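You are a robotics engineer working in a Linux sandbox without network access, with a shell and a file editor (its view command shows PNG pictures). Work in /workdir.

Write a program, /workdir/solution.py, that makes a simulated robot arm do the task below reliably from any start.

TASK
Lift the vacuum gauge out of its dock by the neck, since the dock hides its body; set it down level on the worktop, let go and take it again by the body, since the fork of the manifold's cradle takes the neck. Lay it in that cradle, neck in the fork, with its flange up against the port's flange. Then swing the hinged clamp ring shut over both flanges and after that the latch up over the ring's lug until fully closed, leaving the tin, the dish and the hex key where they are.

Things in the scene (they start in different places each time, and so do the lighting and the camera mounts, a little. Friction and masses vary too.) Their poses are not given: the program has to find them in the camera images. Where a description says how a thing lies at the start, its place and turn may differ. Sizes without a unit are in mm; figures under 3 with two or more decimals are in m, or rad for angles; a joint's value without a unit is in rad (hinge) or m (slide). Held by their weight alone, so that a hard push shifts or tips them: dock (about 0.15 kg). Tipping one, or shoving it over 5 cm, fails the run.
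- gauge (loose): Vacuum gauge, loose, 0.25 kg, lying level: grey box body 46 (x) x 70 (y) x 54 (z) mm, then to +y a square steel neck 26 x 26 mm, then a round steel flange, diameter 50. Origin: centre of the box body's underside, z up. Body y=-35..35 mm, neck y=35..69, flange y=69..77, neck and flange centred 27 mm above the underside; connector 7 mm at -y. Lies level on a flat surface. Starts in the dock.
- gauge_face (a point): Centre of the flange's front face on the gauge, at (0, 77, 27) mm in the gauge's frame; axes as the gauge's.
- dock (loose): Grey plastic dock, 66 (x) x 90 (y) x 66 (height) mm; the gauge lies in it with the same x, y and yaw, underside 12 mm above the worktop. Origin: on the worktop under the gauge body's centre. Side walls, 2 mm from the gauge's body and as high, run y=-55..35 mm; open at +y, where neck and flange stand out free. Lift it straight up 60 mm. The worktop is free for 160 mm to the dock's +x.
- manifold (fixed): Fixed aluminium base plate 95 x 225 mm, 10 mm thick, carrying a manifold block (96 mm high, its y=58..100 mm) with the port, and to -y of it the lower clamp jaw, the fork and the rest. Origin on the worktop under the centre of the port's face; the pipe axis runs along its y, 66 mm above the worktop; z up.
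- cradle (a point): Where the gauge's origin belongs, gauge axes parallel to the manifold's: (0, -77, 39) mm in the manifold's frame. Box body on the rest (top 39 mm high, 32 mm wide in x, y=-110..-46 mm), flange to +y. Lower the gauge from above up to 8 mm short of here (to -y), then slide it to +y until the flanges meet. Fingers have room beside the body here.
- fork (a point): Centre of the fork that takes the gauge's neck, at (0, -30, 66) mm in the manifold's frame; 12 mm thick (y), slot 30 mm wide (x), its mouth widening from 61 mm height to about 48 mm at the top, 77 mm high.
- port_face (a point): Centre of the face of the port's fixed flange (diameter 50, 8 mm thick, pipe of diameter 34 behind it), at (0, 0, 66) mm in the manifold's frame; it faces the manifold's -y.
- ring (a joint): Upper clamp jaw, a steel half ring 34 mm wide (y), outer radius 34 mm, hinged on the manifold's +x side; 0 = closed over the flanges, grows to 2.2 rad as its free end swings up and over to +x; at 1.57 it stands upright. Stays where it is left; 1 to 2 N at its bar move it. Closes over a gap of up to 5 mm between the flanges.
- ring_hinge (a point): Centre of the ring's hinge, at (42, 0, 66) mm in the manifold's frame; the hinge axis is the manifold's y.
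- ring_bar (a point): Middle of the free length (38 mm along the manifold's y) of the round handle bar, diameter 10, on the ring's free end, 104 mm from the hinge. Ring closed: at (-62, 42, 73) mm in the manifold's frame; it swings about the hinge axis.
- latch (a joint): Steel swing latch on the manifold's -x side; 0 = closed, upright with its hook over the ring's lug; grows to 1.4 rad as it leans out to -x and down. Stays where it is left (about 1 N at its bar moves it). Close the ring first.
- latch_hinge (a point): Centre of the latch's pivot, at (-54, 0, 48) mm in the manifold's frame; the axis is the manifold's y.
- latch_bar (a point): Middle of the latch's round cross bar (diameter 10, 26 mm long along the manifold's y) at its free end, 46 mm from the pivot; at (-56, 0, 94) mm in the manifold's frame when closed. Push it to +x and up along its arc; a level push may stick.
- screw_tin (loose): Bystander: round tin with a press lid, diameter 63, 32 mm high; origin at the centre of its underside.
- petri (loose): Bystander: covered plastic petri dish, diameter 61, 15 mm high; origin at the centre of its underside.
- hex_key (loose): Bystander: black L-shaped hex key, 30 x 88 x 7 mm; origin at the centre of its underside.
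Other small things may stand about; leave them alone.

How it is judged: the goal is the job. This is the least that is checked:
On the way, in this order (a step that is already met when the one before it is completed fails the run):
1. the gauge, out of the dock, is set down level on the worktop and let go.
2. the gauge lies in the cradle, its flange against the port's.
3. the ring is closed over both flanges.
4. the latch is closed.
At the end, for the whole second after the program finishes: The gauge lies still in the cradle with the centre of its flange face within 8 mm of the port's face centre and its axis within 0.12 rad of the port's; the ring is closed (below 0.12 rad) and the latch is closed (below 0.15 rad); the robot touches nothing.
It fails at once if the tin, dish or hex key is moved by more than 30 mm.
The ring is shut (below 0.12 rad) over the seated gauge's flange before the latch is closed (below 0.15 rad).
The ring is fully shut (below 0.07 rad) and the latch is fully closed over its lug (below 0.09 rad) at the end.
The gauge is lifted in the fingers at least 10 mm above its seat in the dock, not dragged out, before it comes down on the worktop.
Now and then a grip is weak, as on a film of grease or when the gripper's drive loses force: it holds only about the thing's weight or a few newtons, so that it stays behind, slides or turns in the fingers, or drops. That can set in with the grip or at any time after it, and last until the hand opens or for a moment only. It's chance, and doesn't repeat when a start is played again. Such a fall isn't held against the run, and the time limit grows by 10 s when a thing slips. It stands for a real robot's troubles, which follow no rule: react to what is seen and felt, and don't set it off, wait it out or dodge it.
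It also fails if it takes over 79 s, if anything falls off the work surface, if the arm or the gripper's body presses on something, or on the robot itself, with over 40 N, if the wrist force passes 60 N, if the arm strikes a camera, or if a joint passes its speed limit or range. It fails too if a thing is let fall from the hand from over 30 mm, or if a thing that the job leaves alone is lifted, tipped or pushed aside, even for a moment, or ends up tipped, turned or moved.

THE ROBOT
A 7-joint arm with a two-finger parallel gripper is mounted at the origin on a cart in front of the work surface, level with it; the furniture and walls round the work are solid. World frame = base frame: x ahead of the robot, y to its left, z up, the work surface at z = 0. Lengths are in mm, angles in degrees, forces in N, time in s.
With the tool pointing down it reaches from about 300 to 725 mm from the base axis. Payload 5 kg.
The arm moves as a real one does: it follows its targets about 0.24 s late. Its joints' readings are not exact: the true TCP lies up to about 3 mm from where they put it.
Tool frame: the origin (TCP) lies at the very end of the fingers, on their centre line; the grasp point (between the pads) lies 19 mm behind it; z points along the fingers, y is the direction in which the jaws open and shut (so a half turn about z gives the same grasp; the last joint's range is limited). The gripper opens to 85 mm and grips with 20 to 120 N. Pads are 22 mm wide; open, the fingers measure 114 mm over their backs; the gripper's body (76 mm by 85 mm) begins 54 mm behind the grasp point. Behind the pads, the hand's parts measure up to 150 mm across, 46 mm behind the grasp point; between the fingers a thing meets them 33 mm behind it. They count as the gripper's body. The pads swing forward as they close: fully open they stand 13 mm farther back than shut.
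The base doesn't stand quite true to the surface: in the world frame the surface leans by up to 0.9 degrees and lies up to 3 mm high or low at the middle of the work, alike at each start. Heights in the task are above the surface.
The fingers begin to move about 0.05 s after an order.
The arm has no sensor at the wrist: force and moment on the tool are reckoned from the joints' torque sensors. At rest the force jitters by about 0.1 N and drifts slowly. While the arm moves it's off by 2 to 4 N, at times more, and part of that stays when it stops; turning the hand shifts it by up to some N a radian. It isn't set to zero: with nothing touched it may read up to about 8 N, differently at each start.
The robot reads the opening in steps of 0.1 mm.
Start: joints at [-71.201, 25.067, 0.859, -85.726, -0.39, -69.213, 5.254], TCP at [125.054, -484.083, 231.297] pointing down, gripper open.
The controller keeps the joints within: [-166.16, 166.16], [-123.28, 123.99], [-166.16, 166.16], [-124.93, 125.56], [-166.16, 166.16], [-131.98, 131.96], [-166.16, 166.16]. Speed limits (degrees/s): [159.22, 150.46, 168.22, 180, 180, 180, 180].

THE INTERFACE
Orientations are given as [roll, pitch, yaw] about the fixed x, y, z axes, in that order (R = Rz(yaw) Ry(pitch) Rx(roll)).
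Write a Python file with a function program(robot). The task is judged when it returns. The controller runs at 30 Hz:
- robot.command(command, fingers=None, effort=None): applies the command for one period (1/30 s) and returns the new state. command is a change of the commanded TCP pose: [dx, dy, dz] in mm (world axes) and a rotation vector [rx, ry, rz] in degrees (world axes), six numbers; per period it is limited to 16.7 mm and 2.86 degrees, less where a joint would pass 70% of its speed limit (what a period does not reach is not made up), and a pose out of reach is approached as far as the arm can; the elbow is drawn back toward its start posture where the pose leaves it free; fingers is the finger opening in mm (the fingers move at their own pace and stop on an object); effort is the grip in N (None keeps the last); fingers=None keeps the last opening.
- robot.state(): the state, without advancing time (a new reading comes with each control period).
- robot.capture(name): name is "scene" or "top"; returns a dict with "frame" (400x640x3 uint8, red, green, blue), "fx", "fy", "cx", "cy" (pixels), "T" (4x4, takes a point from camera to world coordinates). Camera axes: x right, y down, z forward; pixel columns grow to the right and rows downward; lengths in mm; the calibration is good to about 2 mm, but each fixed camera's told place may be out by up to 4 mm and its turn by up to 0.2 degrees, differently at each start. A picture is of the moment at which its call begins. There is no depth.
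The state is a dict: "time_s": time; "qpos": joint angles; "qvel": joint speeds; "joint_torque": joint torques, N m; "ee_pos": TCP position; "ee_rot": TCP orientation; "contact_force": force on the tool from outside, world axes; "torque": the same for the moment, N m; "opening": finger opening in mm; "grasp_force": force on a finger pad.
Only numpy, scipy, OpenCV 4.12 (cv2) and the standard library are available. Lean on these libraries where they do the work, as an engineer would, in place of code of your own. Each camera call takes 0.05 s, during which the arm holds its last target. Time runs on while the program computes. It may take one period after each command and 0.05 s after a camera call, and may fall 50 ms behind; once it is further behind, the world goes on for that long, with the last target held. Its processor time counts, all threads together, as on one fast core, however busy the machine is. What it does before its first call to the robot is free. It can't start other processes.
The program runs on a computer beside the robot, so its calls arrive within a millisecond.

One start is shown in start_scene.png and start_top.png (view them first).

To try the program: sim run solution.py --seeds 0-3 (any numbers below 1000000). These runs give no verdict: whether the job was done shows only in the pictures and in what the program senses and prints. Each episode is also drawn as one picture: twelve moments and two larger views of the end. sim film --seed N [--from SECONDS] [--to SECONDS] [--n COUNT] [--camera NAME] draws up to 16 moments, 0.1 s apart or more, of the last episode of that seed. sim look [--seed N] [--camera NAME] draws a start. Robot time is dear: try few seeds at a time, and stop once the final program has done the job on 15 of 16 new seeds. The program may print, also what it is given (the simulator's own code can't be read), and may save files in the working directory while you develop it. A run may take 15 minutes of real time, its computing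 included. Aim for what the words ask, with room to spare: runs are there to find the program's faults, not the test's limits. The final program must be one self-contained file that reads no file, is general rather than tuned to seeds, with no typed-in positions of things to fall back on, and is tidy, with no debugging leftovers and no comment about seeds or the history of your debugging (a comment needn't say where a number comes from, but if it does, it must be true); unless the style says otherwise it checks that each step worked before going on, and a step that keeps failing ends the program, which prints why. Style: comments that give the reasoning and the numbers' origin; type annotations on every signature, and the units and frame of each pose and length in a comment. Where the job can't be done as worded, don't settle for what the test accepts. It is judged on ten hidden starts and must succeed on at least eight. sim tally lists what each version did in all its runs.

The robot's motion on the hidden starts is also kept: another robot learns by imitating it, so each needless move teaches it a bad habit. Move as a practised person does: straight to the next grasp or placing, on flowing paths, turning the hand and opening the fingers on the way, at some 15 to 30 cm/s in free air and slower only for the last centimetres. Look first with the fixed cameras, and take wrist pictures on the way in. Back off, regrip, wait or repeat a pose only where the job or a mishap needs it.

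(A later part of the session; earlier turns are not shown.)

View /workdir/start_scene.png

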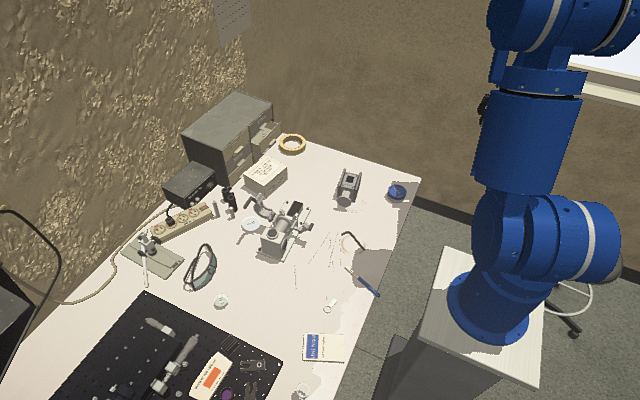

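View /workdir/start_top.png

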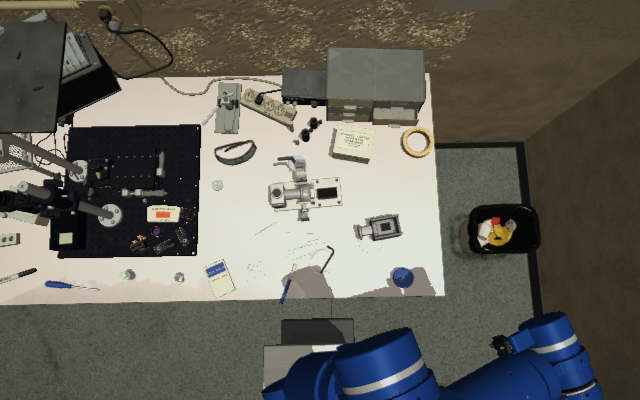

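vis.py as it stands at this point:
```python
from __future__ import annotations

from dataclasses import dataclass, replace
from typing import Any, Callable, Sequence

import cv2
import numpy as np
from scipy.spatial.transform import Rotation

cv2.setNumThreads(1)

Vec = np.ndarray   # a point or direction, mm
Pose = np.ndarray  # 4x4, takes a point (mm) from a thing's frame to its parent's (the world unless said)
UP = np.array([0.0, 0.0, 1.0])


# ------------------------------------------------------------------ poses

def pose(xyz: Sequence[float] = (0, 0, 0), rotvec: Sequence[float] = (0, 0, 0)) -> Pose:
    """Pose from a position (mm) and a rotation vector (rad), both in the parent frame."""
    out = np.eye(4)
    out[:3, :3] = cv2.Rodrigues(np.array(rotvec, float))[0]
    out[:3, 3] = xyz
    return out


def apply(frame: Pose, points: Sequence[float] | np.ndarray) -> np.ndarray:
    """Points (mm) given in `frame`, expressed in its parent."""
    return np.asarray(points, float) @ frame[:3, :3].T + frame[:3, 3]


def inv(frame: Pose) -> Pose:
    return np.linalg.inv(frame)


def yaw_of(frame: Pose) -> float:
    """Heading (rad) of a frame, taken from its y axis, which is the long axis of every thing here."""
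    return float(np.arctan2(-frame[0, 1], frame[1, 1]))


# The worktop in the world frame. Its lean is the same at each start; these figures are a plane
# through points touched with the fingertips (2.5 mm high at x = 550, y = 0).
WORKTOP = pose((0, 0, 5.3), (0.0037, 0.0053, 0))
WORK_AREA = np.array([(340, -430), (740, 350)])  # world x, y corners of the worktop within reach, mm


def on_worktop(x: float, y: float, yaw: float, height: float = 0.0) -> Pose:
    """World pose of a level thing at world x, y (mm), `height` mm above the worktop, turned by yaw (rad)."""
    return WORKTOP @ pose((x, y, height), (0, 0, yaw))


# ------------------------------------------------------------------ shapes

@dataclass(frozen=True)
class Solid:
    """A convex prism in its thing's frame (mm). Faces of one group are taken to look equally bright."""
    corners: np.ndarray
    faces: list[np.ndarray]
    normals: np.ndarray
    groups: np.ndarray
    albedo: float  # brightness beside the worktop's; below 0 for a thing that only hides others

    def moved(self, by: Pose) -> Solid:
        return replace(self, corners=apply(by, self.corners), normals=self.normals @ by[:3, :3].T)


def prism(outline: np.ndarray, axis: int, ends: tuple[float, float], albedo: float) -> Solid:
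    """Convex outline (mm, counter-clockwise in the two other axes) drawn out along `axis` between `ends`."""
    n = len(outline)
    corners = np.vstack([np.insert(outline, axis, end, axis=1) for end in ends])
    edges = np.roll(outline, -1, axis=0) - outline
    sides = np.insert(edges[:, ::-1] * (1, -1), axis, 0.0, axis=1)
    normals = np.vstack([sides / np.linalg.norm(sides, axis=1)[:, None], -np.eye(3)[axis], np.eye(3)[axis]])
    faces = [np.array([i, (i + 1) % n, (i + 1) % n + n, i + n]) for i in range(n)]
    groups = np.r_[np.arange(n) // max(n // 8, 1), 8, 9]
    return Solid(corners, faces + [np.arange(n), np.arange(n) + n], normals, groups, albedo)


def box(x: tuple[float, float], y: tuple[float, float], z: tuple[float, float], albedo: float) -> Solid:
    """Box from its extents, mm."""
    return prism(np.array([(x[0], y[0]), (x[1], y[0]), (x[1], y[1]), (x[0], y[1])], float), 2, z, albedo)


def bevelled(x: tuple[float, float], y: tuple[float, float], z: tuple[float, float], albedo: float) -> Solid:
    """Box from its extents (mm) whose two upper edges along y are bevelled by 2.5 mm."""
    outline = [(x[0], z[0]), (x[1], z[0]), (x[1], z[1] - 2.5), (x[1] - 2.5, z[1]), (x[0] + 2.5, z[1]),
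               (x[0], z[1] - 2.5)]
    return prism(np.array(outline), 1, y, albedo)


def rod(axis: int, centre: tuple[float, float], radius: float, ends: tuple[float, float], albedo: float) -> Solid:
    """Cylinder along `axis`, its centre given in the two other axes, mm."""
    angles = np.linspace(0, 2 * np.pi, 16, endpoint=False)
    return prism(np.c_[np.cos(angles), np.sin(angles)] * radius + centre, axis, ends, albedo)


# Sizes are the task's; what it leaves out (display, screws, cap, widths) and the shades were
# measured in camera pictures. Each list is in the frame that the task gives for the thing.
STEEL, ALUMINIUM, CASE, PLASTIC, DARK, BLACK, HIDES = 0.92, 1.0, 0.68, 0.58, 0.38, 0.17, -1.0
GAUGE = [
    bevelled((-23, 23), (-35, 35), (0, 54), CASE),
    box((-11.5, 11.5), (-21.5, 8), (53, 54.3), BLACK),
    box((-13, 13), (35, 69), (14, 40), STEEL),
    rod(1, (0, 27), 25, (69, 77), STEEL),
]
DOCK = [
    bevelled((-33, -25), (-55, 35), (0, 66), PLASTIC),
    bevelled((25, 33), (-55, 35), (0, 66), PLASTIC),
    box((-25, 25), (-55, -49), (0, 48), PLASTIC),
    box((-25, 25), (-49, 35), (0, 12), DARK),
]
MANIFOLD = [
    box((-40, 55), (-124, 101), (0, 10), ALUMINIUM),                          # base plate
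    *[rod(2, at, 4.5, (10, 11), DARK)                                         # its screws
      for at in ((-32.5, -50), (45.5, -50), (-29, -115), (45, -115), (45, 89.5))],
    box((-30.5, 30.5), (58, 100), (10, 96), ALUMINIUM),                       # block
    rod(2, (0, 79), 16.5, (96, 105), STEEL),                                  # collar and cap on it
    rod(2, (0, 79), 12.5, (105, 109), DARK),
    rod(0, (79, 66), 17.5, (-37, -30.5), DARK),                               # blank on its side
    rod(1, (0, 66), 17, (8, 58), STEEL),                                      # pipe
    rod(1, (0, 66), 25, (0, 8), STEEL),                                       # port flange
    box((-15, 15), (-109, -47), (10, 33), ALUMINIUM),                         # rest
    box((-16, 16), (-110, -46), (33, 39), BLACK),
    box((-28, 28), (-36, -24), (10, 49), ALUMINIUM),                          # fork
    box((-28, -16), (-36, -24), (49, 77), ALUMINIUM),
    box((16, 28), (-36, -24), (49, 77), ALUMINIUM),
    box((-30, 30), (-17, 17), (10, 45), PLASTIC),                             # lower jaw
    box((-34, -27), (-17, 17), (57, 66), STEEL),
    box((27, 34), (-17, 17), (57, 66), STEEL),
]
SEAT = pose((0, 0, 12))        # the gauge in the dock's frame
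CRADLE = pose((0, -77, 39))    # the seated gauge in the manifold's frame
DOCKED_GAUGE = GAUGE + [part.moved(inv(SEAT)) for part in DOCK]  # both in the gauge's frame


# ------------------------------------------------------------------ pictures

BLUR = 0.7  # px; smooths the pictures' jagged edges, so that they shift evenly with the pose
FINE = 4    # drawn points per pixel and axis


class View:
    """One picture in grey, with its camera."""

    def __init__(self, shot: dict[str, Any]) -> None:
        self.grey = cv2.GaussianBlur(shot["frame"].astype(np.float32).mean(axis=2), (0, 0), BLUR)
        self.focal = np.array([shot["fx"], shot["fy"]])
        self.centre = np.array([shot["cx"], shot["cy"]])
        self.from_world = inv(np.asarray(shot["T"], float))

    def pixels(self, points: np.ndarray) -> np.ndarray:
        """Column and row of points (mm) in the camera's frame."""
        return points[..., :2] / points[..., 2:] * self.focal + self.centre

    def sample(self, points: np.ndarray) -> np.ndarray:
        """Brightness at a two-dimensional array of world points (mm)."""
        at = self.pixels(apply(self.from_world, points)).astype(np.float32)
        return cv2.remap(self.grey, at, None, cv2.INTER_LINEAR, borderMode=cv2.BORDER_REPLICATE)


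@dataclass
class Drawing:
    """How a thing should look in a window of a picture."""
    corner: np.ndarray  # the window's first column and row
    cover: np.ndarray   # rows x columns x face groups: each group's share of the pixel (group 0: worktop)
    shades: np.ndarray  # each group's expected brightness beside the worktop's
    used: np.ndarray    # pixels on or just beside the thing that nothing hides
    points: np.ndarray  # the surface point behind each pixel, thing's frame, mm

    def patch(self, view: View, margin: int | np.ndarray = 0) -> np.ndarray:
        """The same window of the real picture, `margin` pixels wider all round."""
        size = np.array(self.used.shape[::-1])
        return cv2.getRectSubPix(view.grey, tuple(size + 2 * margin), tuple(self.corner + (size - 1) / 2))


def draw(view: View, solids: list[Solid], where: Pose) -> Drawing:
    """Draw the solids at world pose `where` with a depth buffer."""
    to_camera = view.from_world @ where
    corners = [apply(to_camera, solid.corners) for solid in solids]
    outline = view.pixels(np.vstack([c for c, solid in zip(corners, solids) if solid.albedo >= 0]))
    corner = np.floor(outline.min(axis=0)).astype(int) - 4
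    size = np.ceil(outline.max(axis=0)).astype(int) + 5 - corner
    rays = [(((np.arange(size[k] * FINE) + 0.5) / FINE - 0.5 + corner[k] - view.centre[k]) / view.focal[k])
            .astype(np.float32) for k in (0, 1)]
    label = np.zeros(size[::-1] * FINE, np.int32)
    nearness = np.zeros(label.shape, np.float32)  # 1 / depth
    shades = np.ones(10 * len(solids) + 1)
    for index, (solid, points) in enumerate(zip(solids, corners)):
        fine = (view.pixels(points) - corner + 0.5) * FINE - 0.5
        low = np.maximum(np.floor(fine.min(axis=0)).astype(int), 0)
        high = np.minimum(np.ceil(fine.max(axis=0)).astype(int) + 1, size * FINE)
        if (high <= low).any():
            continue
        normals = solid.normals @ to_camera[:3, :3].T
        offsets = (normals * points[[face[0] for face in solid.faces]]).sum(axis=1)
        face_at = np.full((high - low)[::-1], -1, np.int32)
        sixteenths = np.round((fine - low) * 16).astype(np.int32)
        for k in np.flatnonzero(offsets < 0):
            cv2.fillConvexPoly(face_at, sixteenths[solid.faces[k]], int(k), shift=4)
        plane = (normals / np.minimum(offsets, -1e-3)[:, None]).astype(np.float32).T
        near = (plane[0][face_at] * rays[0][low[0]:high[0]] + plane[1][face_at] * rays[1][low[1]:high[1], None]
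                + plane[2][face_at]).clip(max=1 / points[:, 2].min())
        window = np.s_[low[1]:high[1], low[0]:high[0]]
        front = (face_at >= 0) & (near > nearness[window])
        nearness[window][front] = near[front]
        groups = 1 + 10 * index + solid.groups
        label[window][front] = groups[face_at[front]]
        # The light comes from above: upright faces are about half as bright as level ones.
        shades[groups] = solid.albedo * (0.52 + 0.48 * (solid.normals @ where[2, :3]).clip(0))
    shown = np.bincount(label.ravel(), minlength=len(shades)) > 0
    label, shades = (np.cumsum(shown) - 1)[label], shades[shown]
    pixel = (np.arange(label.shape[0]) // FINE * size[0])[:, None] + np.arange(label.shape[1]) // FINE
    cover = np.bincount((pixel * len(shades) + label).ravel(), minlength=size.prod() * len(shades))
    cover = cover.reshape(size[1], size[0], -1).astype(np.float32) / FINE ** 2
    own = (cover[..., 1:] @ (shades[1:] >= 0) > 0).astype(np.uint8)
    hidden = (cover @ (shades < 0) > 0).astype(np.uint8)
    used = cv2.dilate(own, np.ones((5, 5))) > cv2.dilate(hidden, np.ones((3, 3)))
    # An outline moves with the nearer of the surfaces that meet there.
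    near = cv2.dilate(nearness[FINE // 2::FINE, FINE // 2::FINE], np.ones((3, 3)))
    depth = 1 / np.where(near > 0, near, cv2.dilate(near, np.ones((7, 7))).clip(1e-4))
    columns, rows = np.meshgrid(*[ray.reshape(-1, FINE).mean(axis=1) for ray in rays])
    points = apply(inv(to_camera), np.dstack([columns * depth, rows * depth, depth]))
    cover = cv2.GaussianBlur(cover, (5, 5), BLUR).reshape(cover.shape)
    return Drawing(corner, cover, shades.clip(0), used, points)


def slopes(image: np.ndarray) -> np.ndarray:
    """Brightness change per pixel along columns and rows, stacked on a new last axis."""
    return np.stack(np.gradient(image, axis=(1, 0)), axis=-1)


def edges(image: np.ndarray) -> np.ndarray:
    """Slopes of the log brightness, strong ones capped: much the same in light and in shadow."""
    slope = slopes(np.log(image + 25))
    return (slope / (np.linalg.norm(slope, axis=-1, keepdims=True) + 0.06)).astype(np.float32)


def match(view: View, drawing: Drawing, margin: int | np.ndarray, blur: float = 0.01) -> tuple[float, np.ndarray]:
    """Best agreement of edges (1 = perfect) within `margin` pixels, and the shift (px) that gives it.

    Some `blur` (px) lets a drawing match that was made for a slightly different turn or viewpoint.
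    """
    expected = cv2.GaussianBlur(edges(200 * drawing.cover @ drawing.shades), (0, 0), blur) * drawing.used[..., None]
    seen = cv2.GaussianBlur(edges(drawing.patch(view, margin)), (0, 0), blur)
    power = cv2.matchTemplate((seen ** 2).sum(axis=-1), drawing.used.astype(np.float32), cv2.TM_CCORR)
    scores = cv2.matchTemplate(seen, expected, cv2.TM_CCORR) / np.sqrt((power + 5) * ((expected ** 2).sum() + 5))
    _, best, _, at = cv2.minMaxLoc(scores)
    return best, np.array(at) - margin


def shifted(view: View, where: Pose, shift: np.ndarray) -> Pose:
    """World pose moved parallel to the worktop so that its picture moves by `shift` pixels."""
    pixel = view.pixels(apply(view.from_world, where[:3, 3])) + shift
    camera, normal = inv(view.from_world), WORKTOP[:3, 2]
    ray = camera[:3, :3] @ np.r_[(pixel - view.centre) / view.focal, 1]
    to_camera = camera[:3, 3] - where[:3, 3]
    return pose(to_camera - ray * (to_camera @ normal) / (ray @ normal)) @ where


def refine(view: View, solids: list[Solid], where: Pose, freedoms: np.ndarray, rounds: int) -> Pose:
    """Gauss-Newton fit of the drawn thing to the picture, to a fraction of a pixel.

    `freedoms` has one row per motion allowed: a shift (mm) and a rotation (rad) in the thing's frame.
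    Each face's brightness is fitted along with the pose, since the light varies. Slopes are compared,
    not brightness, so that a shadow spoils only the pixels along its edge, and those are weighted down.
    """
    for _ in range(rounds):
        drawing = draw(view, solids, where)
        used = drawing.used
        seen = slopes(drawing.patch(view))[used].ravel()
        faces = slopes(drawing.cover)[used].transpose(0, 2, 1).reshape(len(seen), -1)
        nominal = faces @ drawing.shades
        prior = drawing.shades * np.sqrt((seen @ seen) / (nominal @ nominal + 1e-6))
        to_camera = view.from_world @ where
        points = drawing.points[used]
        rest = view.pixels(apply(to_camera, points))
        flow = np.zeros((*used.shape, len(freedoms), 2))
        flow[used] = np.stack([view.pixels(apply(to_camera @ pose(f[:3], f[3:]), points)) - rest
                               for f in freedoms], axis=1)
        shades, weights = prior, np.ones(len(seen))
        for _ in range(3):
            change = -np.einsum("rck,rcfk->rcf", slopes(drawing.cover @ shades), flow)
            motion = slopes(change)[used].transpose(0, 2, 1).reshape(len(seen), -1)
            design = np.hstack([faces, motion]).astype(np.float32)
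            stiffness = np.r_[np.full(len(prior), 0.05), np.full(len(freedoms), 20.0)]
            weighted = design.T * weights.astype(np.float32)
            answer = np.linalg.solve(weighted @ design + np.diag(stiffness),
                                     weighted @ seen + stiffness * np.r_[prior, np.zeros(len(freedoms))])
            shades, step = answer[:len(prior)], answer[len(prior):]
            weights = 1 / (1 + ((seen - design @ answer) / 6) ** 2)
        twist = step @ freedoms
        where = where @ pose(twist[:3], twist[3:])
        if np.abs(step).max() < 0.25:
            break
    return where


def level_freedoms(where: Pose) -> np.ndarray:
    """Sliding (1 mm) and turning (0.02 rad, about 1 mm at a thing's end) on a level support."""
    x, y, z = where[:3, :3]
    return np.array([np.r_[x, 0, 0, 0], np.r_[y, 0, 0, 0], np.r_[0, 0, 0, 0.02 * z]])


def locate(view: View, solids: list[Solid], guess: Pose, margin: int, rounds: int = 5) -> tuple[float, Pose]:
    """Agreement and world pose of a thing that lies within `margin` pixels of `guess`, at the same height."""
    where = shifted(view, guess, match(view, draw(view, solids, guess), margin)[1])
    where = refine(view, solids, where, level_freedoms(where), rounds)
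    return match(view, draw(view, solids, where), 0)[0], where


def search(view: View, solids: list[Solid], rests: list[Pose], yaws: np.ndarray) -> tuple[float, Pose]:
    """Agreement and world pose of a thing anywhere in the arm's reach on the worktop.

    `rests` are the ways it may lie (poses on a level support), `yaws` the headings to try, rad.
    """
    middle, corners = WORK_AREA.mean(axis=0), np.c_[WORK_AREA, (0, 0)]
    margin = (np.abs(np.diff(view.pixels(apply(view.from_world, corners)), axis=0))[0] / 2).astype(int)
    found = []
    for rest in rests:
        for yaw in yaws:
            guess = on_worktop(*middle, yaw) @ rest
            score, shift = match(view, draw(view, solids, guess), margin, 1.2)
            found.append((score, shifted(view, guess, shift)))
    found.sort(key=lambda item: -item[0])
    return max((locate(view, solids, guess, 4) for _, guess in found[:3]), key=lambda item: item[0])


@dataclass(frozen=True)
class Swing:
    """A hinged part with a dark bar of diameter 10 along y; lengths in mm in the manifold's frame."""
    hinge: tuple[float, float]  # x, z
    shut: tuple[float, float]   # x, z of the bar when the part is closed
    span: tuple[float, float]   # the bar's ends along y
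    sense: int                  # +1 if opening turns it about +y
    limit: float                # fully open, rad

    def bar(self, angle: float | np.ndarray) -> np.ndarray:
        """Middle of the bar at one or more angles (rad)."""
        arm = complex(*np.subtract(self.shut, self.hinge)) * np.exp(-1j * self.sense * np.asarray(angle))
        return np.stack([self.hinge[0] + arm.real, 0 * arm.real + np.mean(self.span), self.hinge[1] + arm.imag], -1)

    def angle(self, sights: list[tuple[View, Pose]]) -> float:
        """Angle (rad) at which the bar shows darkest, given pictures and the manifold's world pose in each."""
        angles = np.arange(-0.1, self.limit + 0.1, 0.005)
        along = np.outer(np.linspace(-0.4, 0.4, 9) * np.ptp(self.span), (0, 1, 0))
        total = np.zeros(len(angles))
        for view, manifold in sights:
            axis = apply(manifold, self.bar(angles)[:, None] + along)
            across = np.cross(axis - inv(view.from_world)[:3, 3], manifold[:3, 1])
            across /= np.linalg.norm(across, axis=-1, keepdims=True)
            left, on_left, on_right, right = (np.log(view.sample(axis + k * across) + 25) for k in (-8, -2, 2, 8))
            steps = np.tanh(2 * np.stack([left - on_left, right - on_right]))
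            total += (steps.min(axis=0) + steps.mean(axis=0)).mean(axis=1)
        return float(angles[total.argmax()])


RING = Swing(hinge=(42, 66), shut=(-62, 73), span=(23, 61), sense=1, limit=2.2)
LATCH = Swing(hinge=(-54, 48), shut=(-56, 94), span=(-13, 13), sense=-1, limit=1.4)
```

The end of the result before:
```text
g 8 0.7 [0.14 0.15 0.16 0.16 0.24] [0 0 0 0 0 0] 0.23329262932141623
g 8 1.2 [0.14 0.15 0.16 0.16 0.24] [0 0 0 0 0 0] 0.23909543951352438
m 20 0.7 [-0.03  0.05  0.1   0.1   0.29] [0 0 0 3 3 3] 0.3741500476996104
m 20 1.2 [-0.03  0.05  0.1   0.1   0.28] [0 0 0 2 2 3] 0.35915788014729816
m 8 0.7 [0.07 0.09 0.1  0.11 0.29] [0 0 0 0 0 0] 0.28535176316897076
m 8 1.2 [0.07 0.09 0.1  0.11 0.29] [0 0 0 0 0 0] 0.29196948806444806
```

```bash
cd /workdir; python3 - <<'E'
s=open('vis.py').read()
a=s.index('def search('); b=s.index('@dataclass(frozen=True)\nclass Swing')
s=s[:a]+'''def search(view: View, solids: list[Solid], marks: list[Solid], rest: Pose) -> tuple[float, Pose]:
    """Agreement and world pose of a thing that lies anywhere in the work area, turned any way.

    `rest` is its pose on a level support. `marks` are the parts used for the first sweep, which is drawn
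    for the middle of the area only: parts of one height keep their look from place to place.
    """
    middle, corners = WORK_AREA.mean(axis=0), np.c_[WORK_AREA, (0, 0)]
    margin = np.abs(np.diff(view.pixels(apply(view.from_world, corners)), axis=0))[0].astype(int) // 2

    def best(parts: list[Solid], guesses: list[Pose], reach: int | np.ndarray, keep: int) -> list[Pose]:
        found = [(*match(view, draw(view, parts, guess), reach, 0.8), guess) for guess in guesses]
        found.sort(key=lambda item: -item[0])
        return [shifted(view, guess, shift) for _, shift, guess in found[:keep]]

    guesses = [on_worktop(*middle, yaw) @ rest for yaw in np.radians(np.arange(0, 360, 12))]
    guesses = best(solids, best(marks, guesses, margin, 6), 4, 2)
    return max((locate(view, solids, guess, 2, 6) for guess in guesses), key=lambda item: item[0])


'''+s[b:]
s=s.replace("SEAT = pose(","MANIFOLD_MARKS = [box((-40, 55), (-124, -30), (0, 10), ALUMINIUM), *MANIFOLD[1:5], *MANIFOLD[12:15]]\nSEAT = pose(")
open('vis.py','w').write(s)
E
cat > mot.py <<'E'


# ------------------------------------------------------------------ the arm

PERIOD = 1 / 30       # s
FAST = 270.0          # mm/s in free air
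CREEP = 7.0           # mm/s into a contact; a rigid one was measured to give 4 to 6 N per mm/s
ACCELERATION = 800.0  # mm/s^2, along the path and across it
LEVER = 200.0         # mm of path that one radian counts for: FAST then stays below the 86 deg/s allowed
POINT_DOWN = pose(rotvec=(0, 0, -np.pi / 2)) @ pose(rotvec=(np.pi, 0, 0))  # tool down, jaws along x


class Mishap(Exception):
    """A step did not work."""


@dataclass
class Via:
    """A point of a path: the TCP's world pose, and how to get there."""
    tool: Pose
    speed: float = FAST           # mm/s on the way here
    blend: float = 0.0            # the corner here is rounded from this far before to as far after it, mm
    fingers: float | None = None  # opening ordered on setting out for here, mm


def coordinates(tool: Pose) -> np.ndarray:
    """World position (mm) and heading and tilts (rad times LEVER) of a tool pose.

    The heading is kept in -90..270 degrees, which is about the range that the last joint covers.
    """
    angles = Rotation.from_matrix(tool[:3, :3] @ POINT_DOWN[:3, :3].T).as_euler("ZYX")
    angles[0] = (angles[0] + np.pi / 2) % (2 * np.pi) - np.pi / 2
    return np.r_[tool[:3, 3], angles * LEVER]


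def timed_path(start: np.ndarray, vias: list[Via]) -> tuple[np.ndarray, np.ndarray, np.ndarray]:
    """Times (s), coordinates and via numbers along straight lines with rounded corners, from rest to rest."""
    knots = [start] + [coordinates(via.tool) for via in vias]
    lengths = np.linalg.norm(np.diff(knots, axis=0), axis=1) + 1e-9
    blends = np.array([0.0] + [via.blend for via in vias[:-1]] + [0.0])
    share = np.minimum(1, lengths / (blends[:-1] + blends[1:] + 1e-9))
    points, legs = [start[None]], [[0]]
    for i, length in enumerate(lengths):
        entry = knots[i + 1] - (knots[i + 1] - knots[i]) * blends[i + 1] * share[i] / length
        here = points[-1][-1]
        points.append(np.linspace(here, entry, int(2 * np.linalg.norm(entry - here)) + 3)[1:])
        legs.append([i] * len(points[-1]))
        if blends[i + 1]:
            leave = knots[i + 1] + (knots[i + 2] - knots[i + 1]) * blends[i + 1] * share[i + 1] / lengths[i + 1]
            u = np.linspace(0, 1, int(3 * blends[i + 1]) + 3)[1:, None]
            points.append((1 - u) ** 2 * entry + 2 * u * (1 - u) * knots[i + 1] + u ** 2 * leave)
            legs.append(i + (u[:, 0] > 0.5))
    points, legs = np.vstack(points), np.concatenate(legs)
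    distinct = np.r_[True, np.linalg.norm(np.diff(points, axis=0), axis=1) > 1e-6]
    points, legs = points[distinct], legs[distinct]
    steps = np.linalg.norm(np.diff(points, axis=0), axis=1)
    bends = np.linalg.norm(np.diff(np.diff(points, axis=0) / steps[:, None], axis=0), axis=1) / steps[1:]
    squared = np.array([via.speed for via in vias])[legs] ** 2
    squared[1:-1] = np.minimum(squared[1:-1], ACCELERATION / (bends + 1e-9))
    squared[[0, -1]] = 1e-3
    gain = 2 * ACCELERATION * np.r_[0, np.cumsum(steps)]  # what the squared speed can gain up to each point
    squared = np.minimum(np.minimum.accumulate(squared - gain) + gain,
                         np.minimum.accumulate((squared + gain)[::-1])[::-1] - gain)
    speeds = np.sqrt(squared.clip(1e-3))
    return np.r_[0, np.cumsum(2 * steps / (speeds[1:] + speeds[:-1]))], points, legs


class Arm:
    """Drives the robot along paths and keeps track of its target and of the force on the tool."""

    def __init__(self, robot: Any) -> None:
        self.robot = robot
        self.state = robot.state()
        self.target = coordinates(self.tool)
        self.forces = [self.state["contact_force"]]  # N, world axes, one per period

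    @property
    def tool(self) -> Pose:
        """The TCP's world pose as the joints report it."""
        return pose(self.state["ee_pos"], Rotation.from_euler("xyz", self.state["ee_rot"], degrees=True).as_rotvec())

    @property
    def time(self) -> float:
        return self.robot.state()["time_s"]

    def look(self, camera: str) -> View:
        return View(self.robot.capture(camera))

    def step(self, target: np.ndarray | None = None, fingers: float | None = None,
             effort: float | None = None) -> None:
        """One period toward `target` (coordinates), or holding still."""
        target = self.target if target is None else target
        old, new = (Rotation.from_euler("ZYX", q[3:] / LEVER) for q in (self.target, target))
        change = np.r_[target[:3] - self.target[:3], (new * old.inv()).as_rotvec(degrees=True)]
        share = 1 / max(1, np.linalg.norm(change[:3]) / 16, np.linalg.norm(change[3:]) / 2.8)
        self.state = self.robot.command(change * share, fingers, effort)
        self.target = self.target + (target - self.target) * share
        self.forces.append(self.state["contact_force"])

    def push(self, since: int = 12) -> Vec:
        """Force (N, world axes) that has come up in the last `since` periods; the reading's own error is slower."""
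        return self.forces[-1] - np.median(self.forces[-since - 3:][:5], axis=0)

    def halt(self, away: Vec) -> None:
        """Stop at once: drop the lead that the target has on the arm, and ease off by `away` (mm, world)."""
        self.step(np.r_[self.state["ee_pos"] + away, self.target[3:]])

    def follow(self, vias: list[Via], until: Callable[[], bool] | None = None) -> bool:
        """Send the target through the vias; True if `until`, asked after each period, ended it early.

        The arm itself arrives about 0.25 s later. After a picture the lost time is made up gradually.
        """
        times, points, legs = timed_path(self.target, vias)
        begun, along = self.time, 0.0
        while along < times[-1]:
            along = min(self.time - begun + PERIOD, along + 1.4 * PERIOD)
            leg = legs[min(np.searchsorted(times, along), len(legs) - 1)]
            self.step(np.array([np.interp(along, times, column) for column in points.T]), vias[leg].fingers)
            if until and until():
                return True
            push = self.push()
            if np.linalg.norm(push) > 22:
                self.halt(2 * push / np.linalg.norm(push))
                raise Mishap(f"ran into something at {self.state['ee_pos'].round()}")
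        return False

    def arrive(self, within: float) -> None:
        """Let the arm catch up with its target to `within` mm."""
        for _ in range(24):
            if np.linalg.norm(coordinates(self.tool) - self.target) < within:
                return
            self.step()

    def grip(self, effort: float) -> float:
        """Close the fingers with `effort` N; the opening (mm) at which they stop."""
        openings = []
        while len(openings) < 6 or (np.ptp(openings[-3:]) > 0.25 and len(openings) < 40):
            self.step(fingers=0.0, effort=effort)
            openings.append(self.state["opening"])
        return openings[-1]

    def release(self, opening: float) -> None:
        """Open the fingers to `opening` mm."""
        for _ in range(30):
            self.step(fingers=opening)
            if self.state["opening"] > opening - 6:
                return
E
cat > task.py <<'E'


# ------------------------------------------------------------------ the job

NECK_GRASP = pose((0, 52, 18)) @ POINT_DOWN
BODY_GRASP = pose((0, 5, 18)) @ POINT_DOWN
LEAN = pose(rotvec=(0, -np.radians(25), 0)) @ POINT_DOWN


def hand(opening: float) -> list[Solid]:
    half = opening / 2
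    return [box((-13, 13), (half, half + 14), (-40, 2), HIDES), box((-13, 13), (-half - 14, -half), (-40, 2), HIDES),
            box((-20, 20), (-half - 45, half + 45), (-100, -42), HIDES), box((-40, 40), (-44, 44), (-200, -70), HIDES)]


def raised(where: Pose, height: float) -> Pose:
    return pose((0, 0, height)) @ where


def mean_pose(a: Pose, b: Pose, share: float = 0.5) -> Pose:
    between = inv(a) @ b
    return a @ pose(between[:3, 3] / 2, share * cv2.Rodrigues(between[:3, :3])[0].ravel())


def inside(points: np.ndarray, frame: Pose, x: tuple[float, float], y: tuple[float, float]) -> np.ndarray:
    local = apply(inv(frame), points)
    return (local[..., 0] > x[0]) & (local[..., 0] < x[1]) & (local[..., 1] > y[0]) & (local[..., 1] < y[1])


def free_spot(top: View, dock: Pose, manifold: Pose) -> Pose:
    sides = np.arange(88, 130, 8)
    shifts = np.array([(x, y, 0) for x in np.r_[sides, -sides] for y in range(-60, 81, 10)], float)
    needed = np.array([(x, y, 0) for x in range(-48, 49, 8) for y in range(-48, 89, 8)], float)
    places = apply(dock, shifts[:, None] + needed)
    halfway = apply(dock, shifts[:, None] / 2 + needed)
    blocked = inside(places, manifold, (-43, 58), (-127, 104))
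    for points in (places, halfway):
        blocked |= inside(points, manifold, (-112, 125), (-40, 104))
    shade = top.sample(places)
    odd = np.abs(np.log(shade / np.median(shade))) > 0.2
    odd &= ~inside(places, dock, (-45, 160), (-65, 85))
    reach = np.linalg.norm(apply(dock, shifts + BODY_GRASP[:3, 3])[:, :2], axis=1)
    reach = np.maximum(reach, np.linalg.norm(apply(dock, shifts + NECK_GRASP[:3, 3])[:, :2], axis=1))
    cost = (np.linalg.norm(shifts, axis=1) + 100 * (shifts[:, 0] < 0) + 10 * odd.sum(axis=1)
            + 1000 * blocked.sum(axis=1) + 50 * (reach - 725).clip(0))
    return dock @ pose(shifts[cost.argmin()])


class Job:
    def __init__(self, robot: Any) -> None:
        self.arm = Arm(robot)
        top, scene = self.arm.look("top"), self.arm.look("scene")
        _, m_top = search(top, MANIFOLD, MANIFOLD_MARKS, pose())
        _, m_scene = locate(scene, MANIFOLD, m_top, 6)
        _, g_top = search(top, DOCKED_GAUGE, DOCKED_GAUGE, SEAT)
        _, g_scene = locate(scene, DOCKED_GAUGE, g_top, 6)
        self.manifold, self.gauge = mean_pose(m_top, m_scene), mean_pose(g_top, g_scene, 0.3)
        self.m_scene = m_scene
        self.offset = (g_scene - self.gauge)[:3, 3]
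        self.ring, self.latch = (s.angle([(top, m_top), (scene, m_scene)]) for s in (RING, LATCH))
        self.spot = free_spot(top, self.gauge @ inv(SEAT), self.manifold)
        self.last_look = 0.0
        note("init", m=self.manifold, g=self.gauge, ms=m_scene, gs=g_scene, ring=self.ring, latch=self.latch, spot=self.spot)

    def see(self, grasp: Pose) -> Pose:
        arm = self.arm
        expected = arm.tool @ inv(grasp)
        view = arm.look("scene")
        solids = GAUGE + [part.moved(grasp) for part in hand(arm.state["opening"])]
        score, seen = locate(view, solids, pose(self.offset) @ expected, 2, 3)
        note("see", score=score, d=inv(pose(self.offset) @ expected) @ seen, expected=expected, seen=seen, grasp=grasp)
        self.last_look = arm.time
        return seen, expected

    def watch(self, grasp: Pose) -> bool:
        if self.arm.time - self.last_look > 0.3:
            self.see(grasp)
        return False

    def touch(self, vias: list[Via], direction: Vec, zone: float, threshold: float = 4.0) -> bool:
        arm = self.arm
        end = vias[-1].tool[:3, 3]
        felt = arm.follow(vias, lambda: (end - arm.state["ee_pos"]) @ direction < zone and -arm.push() @ direction > threshold)
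        note("touch", felt=felt, left=(end - arm.state["ee_pos"]) @ direction)
        arm.halt(-0.3 * direction)
        return felt

    def run(self) -> None:
        arm = self.arm
        neck = self.gauge @ NECK_GRASP
        arm.follow([Via(raised(neck, 125), blend=70, fingers=76), Via(raised(neck, 25), 200), Via(neck, 100)])
        arm.arrive(3)
        note("grip", w=arm.grip(40))
        self.see(NECK_GRASP)
        down = self.spot @ NECK_GRASP
        arm.follow([Via(raised(neck, 82), 160, blend=22), Via(raised(down, 94), blend=30), Via(raised(down, 40), 180)], lambda: self.watch(NECK_GRASP) or arm.target[2] < down[2, 3] + 70 and np.linalg.norm(arm.target[:2] - down[:2, 3]) < 1)
        self.touch([Via(raised(down, 10), 180), Via(raised(down, 3), 35), Via(raised(down, -7), CREEP)], -UP, 12)
        arm.release(66)
        body = self.spot @ BODY_GRASP
        arm.follow([Via(body, 150)])
        arm.arrive(3)
        note("grip", w=arm.grip(40))
        seen, expected = self.see(BODY_GRASP)
        self.offset = (seen - expected)[:3, 3]
        manifold = pose(-self.offset * (1, 1, 0)) @ self.m_scene
        short = manifold @ CRADLE @ pose((0, -5.5, 0)) @ BODY_GRASP
        arm.follow([Via(raised(body, 105), blend=55), Via(raised(short @ pose((45, 0, 0)), 66), blend=40), Via(raised(short, 62), blend=20), Via(raised(short, 45), 100)], lambda: self.watch(BODY_GRASP))
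        arm.arrive(1)
        self.see(BODY_GRASP)
        self.touch([Via(raised(short, 10), 70), Via(raised(short, 3), 35), Via(raised(short, -7), CREEP)], -UP, 14)
        arm.arrive(0.5)
        self.see(BODY_GRASP)
        ahead = manifold[:3, 1]
        here = raised(pose(arm.state["ee_pos"] - short[:3, 3]) @ short, 0.5)
        self.touch([Via(here, 20), Via(pose(14 * ahead) @ here, CREEP)], ahead, 14, 6)
        self.see(BODY_GRASP)
        seated = arm.tool @ inv(BODY_GRASP)
        note("seat", d=inv(manifold @ CRADLE) @ seated)
        arm.release(66)
        self.clamp(manifold)

    def clamp(self, manifold: Pose) -> None:
        arm = self.arm

        def at(point: Vec, depth: float) -> Pose:
            return manifold @ pose(point) @ LEAN @ pose((0, 0, depth))

        bar = RING.bar(self.ring)
        arm.follow([Via(raised(arm.tool, 150), blend=85), Via(at(bar, -50), blend=35, fingers=40), Via(at(bar, 16), 120)])
        arm.arrive(3)
        note("grip", w=arm.grip(20))
        arc = [Via(at(RING.bar(a), 16), 130 if a > 0.3 else 40, blend=5) for a in np.linspace(self.ring, 0.08, 20)[1:]]
        self.touch(arc + [Via(at(RING.bar(-0.14), 16), 12)], -UP, 32, 8)
        note("ring", p=apply(inv(manifold), arm.tool[:3, 3]) - apply(inv(manifold), at(RING.bar(0), 16)[:3, 3]))
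        arm.release(30)
        arm.follow([Via(at(RING.bar(0) + (-60, 0, 70), 0))])
        arm.arrive(2)
        note("angles", ring=RING.angle([(arm.look("scene"), self.m_scene)]))


def program(robot: Any) -> None:
    Job(robot).run()
E
cat > devtail.py <<'E'


import pickle, os, time as _t
_log = None
def note(tag, **kw):
    def f(v):
        if isinstance(v, np.ndarray) and v.shape == (4, 4):
            return str(np.round(np.r_[v[:3, 3], np.degrees(cv2.Rodrigues(v[:3, :3])[0].ravel())], 1).tolist())
        return str(np.round(v, 2).tolist()) if not isinstance(v, str) else v
    t = _R.r.state()['time_s']
    pickle.dump(('note', t, tag, kw), _log); _log.flush()
    print('%.2f' % t, tag, ' '.join(k + '=' + f(v) for k, v in kw.items() if k not in ('expected', 'seen', 'grasp', 'ms', 'gs')))
class _Rob:
    def __init__(s, r): s.r = r
    def state(s): return s.r.state()
    def command(s, c, fingers=None, effort=None):
        st = s.r.command(c, fingers, effort); pickle.dump(('cmd', c, fingers, st), _log); _log.flush(); return st
    def capture(s, n):
        st = s.r.state(); c = s.r.capture(n); pickle.dump(('cap', n, st, c), _log); _log.flush(); return c
_program = program
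def program(robot):
    global _log, _R
    name = 'log/r%d_%d.pkl' % (_t.time() % 1e5, np.random.default_rng().integers(1000)); _log = open(name, 'wb'); print(name)
    _R = _Rob(robot); _program(_R)
E
cat > lg.py <<'E'
import pickle,sys,numpy as np
def load(f):
    o=[];h=open(f,'rb')
    try:
        while 1:o.append(pickle.load(h))
    except Exception: return o
if __name__=='__main__':
    np.set_printoptions(suppress=True,precision=1,linewidth=200,floatmode='fixed')
    L=load(sys.argv[1]); a,b=map(float,sys.argv[2:4]); k=int(sys.argv[4]) if len(sys.argv)>4 else 1
    C=[e for e in L if e[0]=='cmd']; p=L[0][2]['ee_pos'].copy()
    for i,e in enumerate(C):
        p+=e[1][:3]; s=e[3]
        if a<=s['time_s']<=b and i%k==0: print('%.2f'%s['time_s'],s['ee_pos'],p-s['ee_pos'],s['contact_force'],'%.1f %.1f'%(s['opening'],s['grasp_force']))
E
cat vis.py mot.py task.py devtail.py > dev.py; sim run dev.py --seeds 0-1 --film
```

```text
seed 0: stopped at 6.81 s: the program stopped with an error, or used up its computing time (6.81 s, 0.74 s of it while the program computed)
  peaks (forces smoothed over 0.04 s; joint_speed as a share of its limit): {'wrist_N': 9.81, 'joint_speed': 0.22}
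  printed:
    Traceback (most recent call last):
      File "/workdir/dev.py", line 674, in program
        _R = _Rob(robot); _program(_R)
                          ~~~~~~~~^^^^
      File "/workdir/dev.py", line 650, in program
        Job(robot).run()
        ~~~~~~~~~~~~~~^^
      File "/workdir/dev.py", line 605, in run
        self.touch([Via(raised(down, 10), 180), Via(raised(down, 3), 35), Via(raised(down, -7), CREEP)], -UP, 12)
        ~~~~~~~~~~^^^^^^^^^^^^^^^^^^^^^^^^^^^^^^^^^^^^^^^^^^^^^^^^^^^^^^^^^^^^^^^^^^^^^^^^^^^^^^^^^^^^^^^^^^^^^^^
      File "/workdir/dev.py", line 592, in touch
        note("touch", felt=felt, left=(end - arm.state["ee_pos"]) @ direction)
        ~~~~^^^^^^^^^^^^^^^^^^^^^^^^^^^^^^^^^^^^^^^^^^^^^^^^^^^^^^^^^^^^^^^^^^
      File "/workdir/dev.py", line 662, in note
        print('%.2f' % t, tag, ' '.join(k + '=' + f(v) for k, v in kw.items() if k not in ('expected', 'seen', 'grasp', 'ms', 'gs')))
                               ~~~~~~~~^^^^^^^^^^^^^^^^^^^^^^^^^^^^^^^^^^^^^^^^^^^^^^^^^^^^^^^^^^^^^^^^^^^^^^^^^^^^^^^^^^^^^^^^^^^^^
      File "/workdir/dev.py", line 662, in <genexpr>
        print('%.2f' % t, tag, ' '.join(k + '=' + f(v) for k, v in kw.items() if k not in ('expected', 'seen', 'grasp', 'ms', 'gs')))
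                                                  ~^^^
      File "/workdir/dev.py", line 659, in f
        return str(np.round(v, 2).tolist()) if not isinstance(v, str) else v
                   ~~~~~~~~^^^^^^
    numpy._core._exceptions._UFuncOutputCastingError: Cannot cast ufunc 'multiply' output from dtype('float64') to dtype('bool') with casting rule 'same_kind'
    log/r14371_52.pkl
    0.84 init m=[572.9, 29.7, 2.4, 0.2, 0.3, -14.0] g=[487.3, -301.9, 13.6, 0.3, 0.3, 2.7] ring=1.99 latch=0.51 spot=[575.2, -297.6, 1.2, 0.3, 0.3, 2.7]
    4.21 grip w=25.59
    4.26 see score=0.56 d=[-5.8, -0.8, -0.0, 0.0, -0.0, -0.7]
    4.64 see score=0.56 d=[-3.7, -0.6, -0.0, -0.0, 0.0, 0.7]
    5.03 see score=0.03 d=[3.7, 11.9, 0.0, -0.0, -0.0, 0.0]
    5.41 see score=0.46 d=[-3.2, -1.4, 0.0, -0.0, 0.0, -0.1]
seed 1: stopped at 6.70 s: the program stopped with an error, or used up its computing time (6.7 s, 0.7 s of it while the program computed)
  peaks (forces smoothed over 0.04 s; joint_speed as a share of its limit): {'wrist_N': 10.61, 'joint_speed': 0.25}
  printed:
    Traceback (most recent call last):
      File "/workdir/dev.py", line 674, in program
        _R = _Rob(robot); _program(_R)
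                          ~~~~~~~~^^^^
      File "/workdir/dev.py", line 650, in program
        Job(robot).run()
        ~~~~~~~~~~~~~~^^
      File "/workdir/dev.py", line 605, in run
        self.touch([Via(raised(down, 10), 180), Via(raised(down, 3), 35), Via(raised(down, -7), CREEP)], -UP, 12)
        ~~~~~~~~~~^^^^^^^^^^^^^^^^^^^^^^^^^^^^^^^^^^^^^^^^^^^^^^^^^^^^^^^^^^^^^^^^^^^^^^^^^^^^^^^^^^^^^^^^^^^^^^^
      File "/workdir/dev.py", line 592, in touch
        note("touch", felt=felt, left=(end - arm.state["ee_pos"]) @ direction)
        ~~~~^^^^^^^^^^^^^^^^^^^^^^^^^^^^^^^^^^^^^^^^^^^^^^^^^^^^^^^^^^^^^^^^^^
      File "/workdir/dev.py", line 662, in note
        print('%.2f' % t, tag, ' '.join(k + '=' + f(v) for k, v in kw.items() if k not in ('expected', 'seen', 'grasp', 'ms', 'gs')))
                               ~~~~~~~~^^^^^^^^^^^^^^^^^^^^^^^^^^^^^^^^^^^^^^^^^^^^^^^^^^^^^^^^^^^^^^^^^^^^^^^^^^^^^^^^^^^^^^^^^^^^^
      File "/workdir/dev.py", line 662, in <genexpr>
        print('%.2f' % t, tag, ' '.join(k + '=' + f(v) for k, v in kw.items() if k not in ('expected', 'seen', 'grasp', 'ms', 'gs')))
                                                  ~^^^
      File "/workdir/dev.py", line 659, in f
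        return str(np.round(v, 2).tolist()) if not isinstance(v, str) else v
                   ~~~~~~~~^^^^^^
    numpy._core._exceptions._UFuncOutputCastingError: Cannot cast ufunc 'multiply' output from dtype('float64') to dtype('bool') with casting rule 'same_kind'
    log/r14371_504.pkl
    0.80 init m=[583.9, 110.2, 2.6, 0.2, 0.3, 12.8] g=[484.1, -341.0, 13.5, 0.2, 0.3, -8.4] ring=1.75 latch=0.84 spot=[571.1, -353.8, 1.0, 0.2, 0.3, -8.4]
    4.13 grip w=25.19
    4.18 see score=0.64 d=[-6.4, -0.1, 0.0, 0.0, -0.0, -1.3]
    4.57 see score=0.63 d=[-6.0, -1.3, -0.0, 0.0, -0.0, -1.2]
    4.95 see score=0.27 d=[-5.3, 1.7, 0.0, 0.0, 0.0, -0.9]
    5.33 see score=0.64 d=[-5.2, 0.2, 0.1, -0.0, 0.0, -0.7]
seed 0 drawn, picture: /workdir/pics/film_29_0.png
seed 1 drawn, picture: /workdir/pics/film_29_1.png
2 run
```

```bash
cd /workdir; sed -i 's/np.round(v, 2).tolist()) if/np.round(np.array(v, float), 2).tolist()) if/' devtail.py; cat > sv.py <<'E'
import sys; from lg import load; from dev import *
rows=[]
for f in sys.argv[1:]:
    L=load(f); ims=[]
    for e in L:
        if e[0]=='cap': cap=e
        if e[0]=='note' and e[2]=='see':
            v=View(cap[3]); k=e[3]; S=GAUGE+[p.moved(k['grasp']) for p in hand(cap[2]['opening'])]
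            dr=draw(v,S,k['seen']); c=np.round(v.pixels(apply(v.from_world,apply(k['expected'],(0,20,40))))).astype(int)
            im=cv2.resize(cap[3]['frame'][c[1]-25:c[1]+25,c[0]-22:c[0]+22,::-1],None,fx=5,fy=5,interpolation=cv2.INTER_CUBIC)
            syn=np.zeros((400,640)); h,w=dr.used.shape; syn[dr.corner[1]:dr.corner[1]+h,dr.corner[0]:dr.corner[0]+w]=200*dr.cover@dr.shades*dr.used
            sy=cv2.resize(syn[c[1]-25:c[1]+25,c[0]-22:c[0]+22].astype(np.uint8),None,fx=5,fy=5,interpolation=cv2.INTER_CUBIC)
            cv2.putText(im,'%.2f %.2f'%(e[1],k['score']),(3,15),0,.5,(0,0,255))
            ims.append(np.vstack([im,np.dstack([sy]*3)]))
    rows+=ims
rows+=[0*rows[0]]*(-len(rows)%8)
cv2.imwrite('v.png',np.vstack([np.hstack(rows[i:i+8]) for i in range(0,len(rows),8)]))
E
python3 sv.py log/r14371_52.pkl log/r14371_504.pkl; python3 lg.py log/r14371_52.pkl 3 7 2
```

View /workdir/v.png

```text
3.01 [ 479.4 -254.8  116.9] [  5.5   4.7 -49.9] [ 2.3  2.2 -3.2] 76.0 0.0
3.08 [ 484.4 -253.3  105.3] [  0.6   3.2 -47.5] [ 5.6  1.9 -3.4] 76.0 0.0
3.14 [ 486.5 -251.4   93.0] [ -1.5   1.4 -41.9] [ 3.4 -0.6 -3.7] 76.0 0.0
3.21 [ 487.2 -249.6   81.3] [ -2.2  -0.4 -36.9] [ 2.8  0.4 -3.5] 76.0 0.0
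3.27 [ 487.9 -248.3   71.2] [ -2.9  -1.7 -33.4] [ 2.2  1.5 -1.3] 76.0 0.0
3.34 [ 488.6 -247.9   62.3] [ -3.7  -2.1 -29.2] [ 1.8  1.5 -2.1] 76.0 0.0
3.41 [ 488.3 -248.5   54.0] [ -3.3  -1.5 -22.1] [ 0.7  1.2 -2.6] 76.0 0.0
3.48 [ 486.9 -249.4   46.5] [ -1.9  -0.6 -14.6] [ 0.2  2.0 -1.7] 76.0 0.0
3.54 [ 485.5 -249.9   40.8] [-0.5 -0.1 -8.9] [ 0.1  2.7 -2.6] 76.0 0.0
3.61 [ 484.9 -250.2   37.2] [ 0.1  0.1 -5.3] [ 0.1  2.1 -3.6] 76.0 0.0
3.67 [ 485.0 -250.3   35.3] [-0.0  0.2 -3.5] [ 0.5  2.2 -3.4] 76.0 0.0
3.74 [ 485.4 -250.4   34.6] [-0.4  0.4 -2.7] [ 0.4  2.0 -3.5] 76.0 0.0
3.81 [ 485.6 -250.6   34.3] [-0.6  0.6 -2.4] [ 0.6  1.6 -3.9] 74.6 0.0
3.88 [ 485.6 -250.9   34.1] [-0.6  0.9 -2.2] [ 0.7  1.5 -3.4] 65.7 0.0
3.94 [ 485.4 -251.1   33.7] [-0.4  1.1 -1.9] [ 0.4  1.9 -3.4] 55.9 0.0
4.01 [ 485.1 -251.2   33.4] [-0.1  1.2 -1.5] [ 0.6  2.2 -3.2] 45.8 0.0
4.08 [ 484.8 -251.3   33.0] [ 0.2  1.3 -1.1] [ 0.3  2.4 -3.2] 35.5 0.0
4.14 [ 484.9 -251.2   32.8] [ 0.1  1.2 -0.9] [5.0 4.2 6.6] 25.6 37.9
4.21 [ 484.8 -251.2   32.8] [ 0.2  1.1 -0.9] [4.2 1.3 6.6] 25.6 40.3
4.33 [ 484.6 -251.2   32.8] [0.4 1.1 0.9] [4.0 1.1 4.7] 25.6 40.5
4.39 [ 484.5 -251.1   32.8] [0.5 1.1 6.2] [3.4 0.7 4.3] 25.6 40.5
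4.46 [ 484.4 -251.1   32.8] [ 0.6  1.1 15.0] [3.2 0.6 3.8] 25.6 40.2
4.53 [ 484.3 -251.0   32.9] [ 0.6  1.0 25.7] [3.2 0.0 2.3] 25.6 39.9
4.59 [ 481.5 -249.5   34.3] [ 3.5 -0.5 34.9] [ 1.2  2.1 -7.4] 25.6 38.6
4.71 [ 480.2 -248.7   46.8] [ 4.8 -1.3 37.3] [ 1.0  2.2 -6.0] 25.6 38.5
4.78 [ 482.6 -249.9   57.7] [ 3.0 -0.1 40.7] [ 1.8  0.6 -7.0] 25.6 38.6
4.84 [ 483.9 -250.6   69.6] [ 4.7  0.8 36.6] [ 1.4  1.5 -6.2] 25.6 38.4
4.91 [ 484.9 -251.4   81.3] [ 9.3  1.8 29.9] [ 1.1  1.5 -6.9] 25.6 38.4
4.97 [ 486.4 -252.5   91.8] [16.7  3.3 21.8] [ 0.3  1.6 -7.6] 25.6 38.6
5.09 [ 491.8 -254.7  105.5] [29.8  6.5  8.2] [ 1.1  0.4 -5.4] 25.6 38.6
5.16 [ 497.7 -254.1  111.2] [45.4  6.9  2.4] [-1.2  0.5 -5.9] 25.6 38.5
5.22 [ 508.0 -253.8  116.9] [47.1  7.2 -5.0] [-0.2  0.5 -3.9] 25.6 38.5
5.29 [ 522.3 -253.5  120.5] [ 41.2   7.2 -12.9] [ 1.7  0.9 -4.6] 25.6 38.6
5.36 [ 536.8 -252.4  120.8] [ 32.3   6.5 -19.9] [ 2.3  1.9 -4.8] 25.6 38.7
5.47 [ 555.0 -250.0  114.7] [ 17.7   4.3 -28.5] [ 2.5  1.1 -5.4] 25.6 38.7
5.54 [ 561.5 -249.4  109.6] [ 11.3   3.6 -25.2] [ 3.0  0.3 -6.4] 25.6 38.7
5.61 [ 565.3 -249.1  103.5] [  7.5   3.3 -24.4] [ 2.0  1.3 -5.5] 25.6 38.7
5.67 [ 566.3 -248.0   96.6] [  6.4   2.2 -26.4] [ 2.8  0.4 -5.8] 25.6 38.7
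5.74 [ 566.4 -246.8   89.4] [  6.4   1.0 -31.0] [ 2.2  0.9 -5.2] 25.6 38.5
5.81 [ 569.3 -246.8   82.0] [  3.5   1.0 -35.5] [ 1.9  2.8 -6.5] 25.6 38.6
5.88 [ 572.4 -247.4   74.2] [  0.4   1.6 -37.3] [ 3.0  1.9 -6.0] 25.6 38.6
5.94 [ 575.2 -247.7   65.1] [ -2.4   1.9 -34.3] [ 3.7 -0.1 -6.3] 25.6 38.7
6.01 [ 575.3 -246.9   54.7] [ -2.5   1.1 -26.7] [ 2.9  2.2 -6.7] 25.6 38.7
6.08 [ 573.9 -245.5   44.7] [ -1.1  -0.2 -19.0] [ 2.0  2.9 -7.6] 25.6 38.7
6.14 [ 572.9 -244.5   37.1] [ -0.1  -1.2 -13.7] [ 2.1  2.4 -7.8] 25.6 38.6
6.21 [ 573.1 -244.2   32.1] [ -0.3  -1.6 -10.1] [ 3.1  1.6 -7.4] 25.6 38.6
6.28 [ 573.7 -244.1   28.9] [-0.9 -1.7 -7.5] [ 3.1  1.8 -7.5] 25.6 38.6
6.34 [ 574.3 -244.1   26.8] [-1.5 -1.7 -5.8] [ 3.3  2.3 -7.3] 25.6 38.6
6.41 [ 574.5 -244.0   25.2] [-1.7 -1.8 -4.7] [ 3.3  1.8 -6.6] 25.6 38.6
6.47 [ 574.6 -243.9   24.0] [-1.8 -1.9 -3.9] [ 3.0  2.7 -6.1] 25.6 38.6
6.54 [ 574.2 -244.5   23.0] [-1.4 -1.3 -3.5] [ 2.9  2.0 -6.2] 25.6 38.6
6.61 [ 573.7 -245.3   22.2] [-0.9 -0.4 -3.1] [ 2.7  2.1 -6.3] 25.6 38.6
6.67 [ 573.3 -245.9   21.5] [-0.5  0.1 -2.9] [ 2.4  2.7 -5.5] 25.6 38.7
6.74 [ 573.2 -246.1   20.9] [-0.4  0.4 -2.7] [ 2.5  3.1 -4.8] 25.6 38.9
6.81 [ 573.2 -246.1   20.4] [-0.4  0.3 -2.7] [1.6 5.8 9.3] 25.6 40.1
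```

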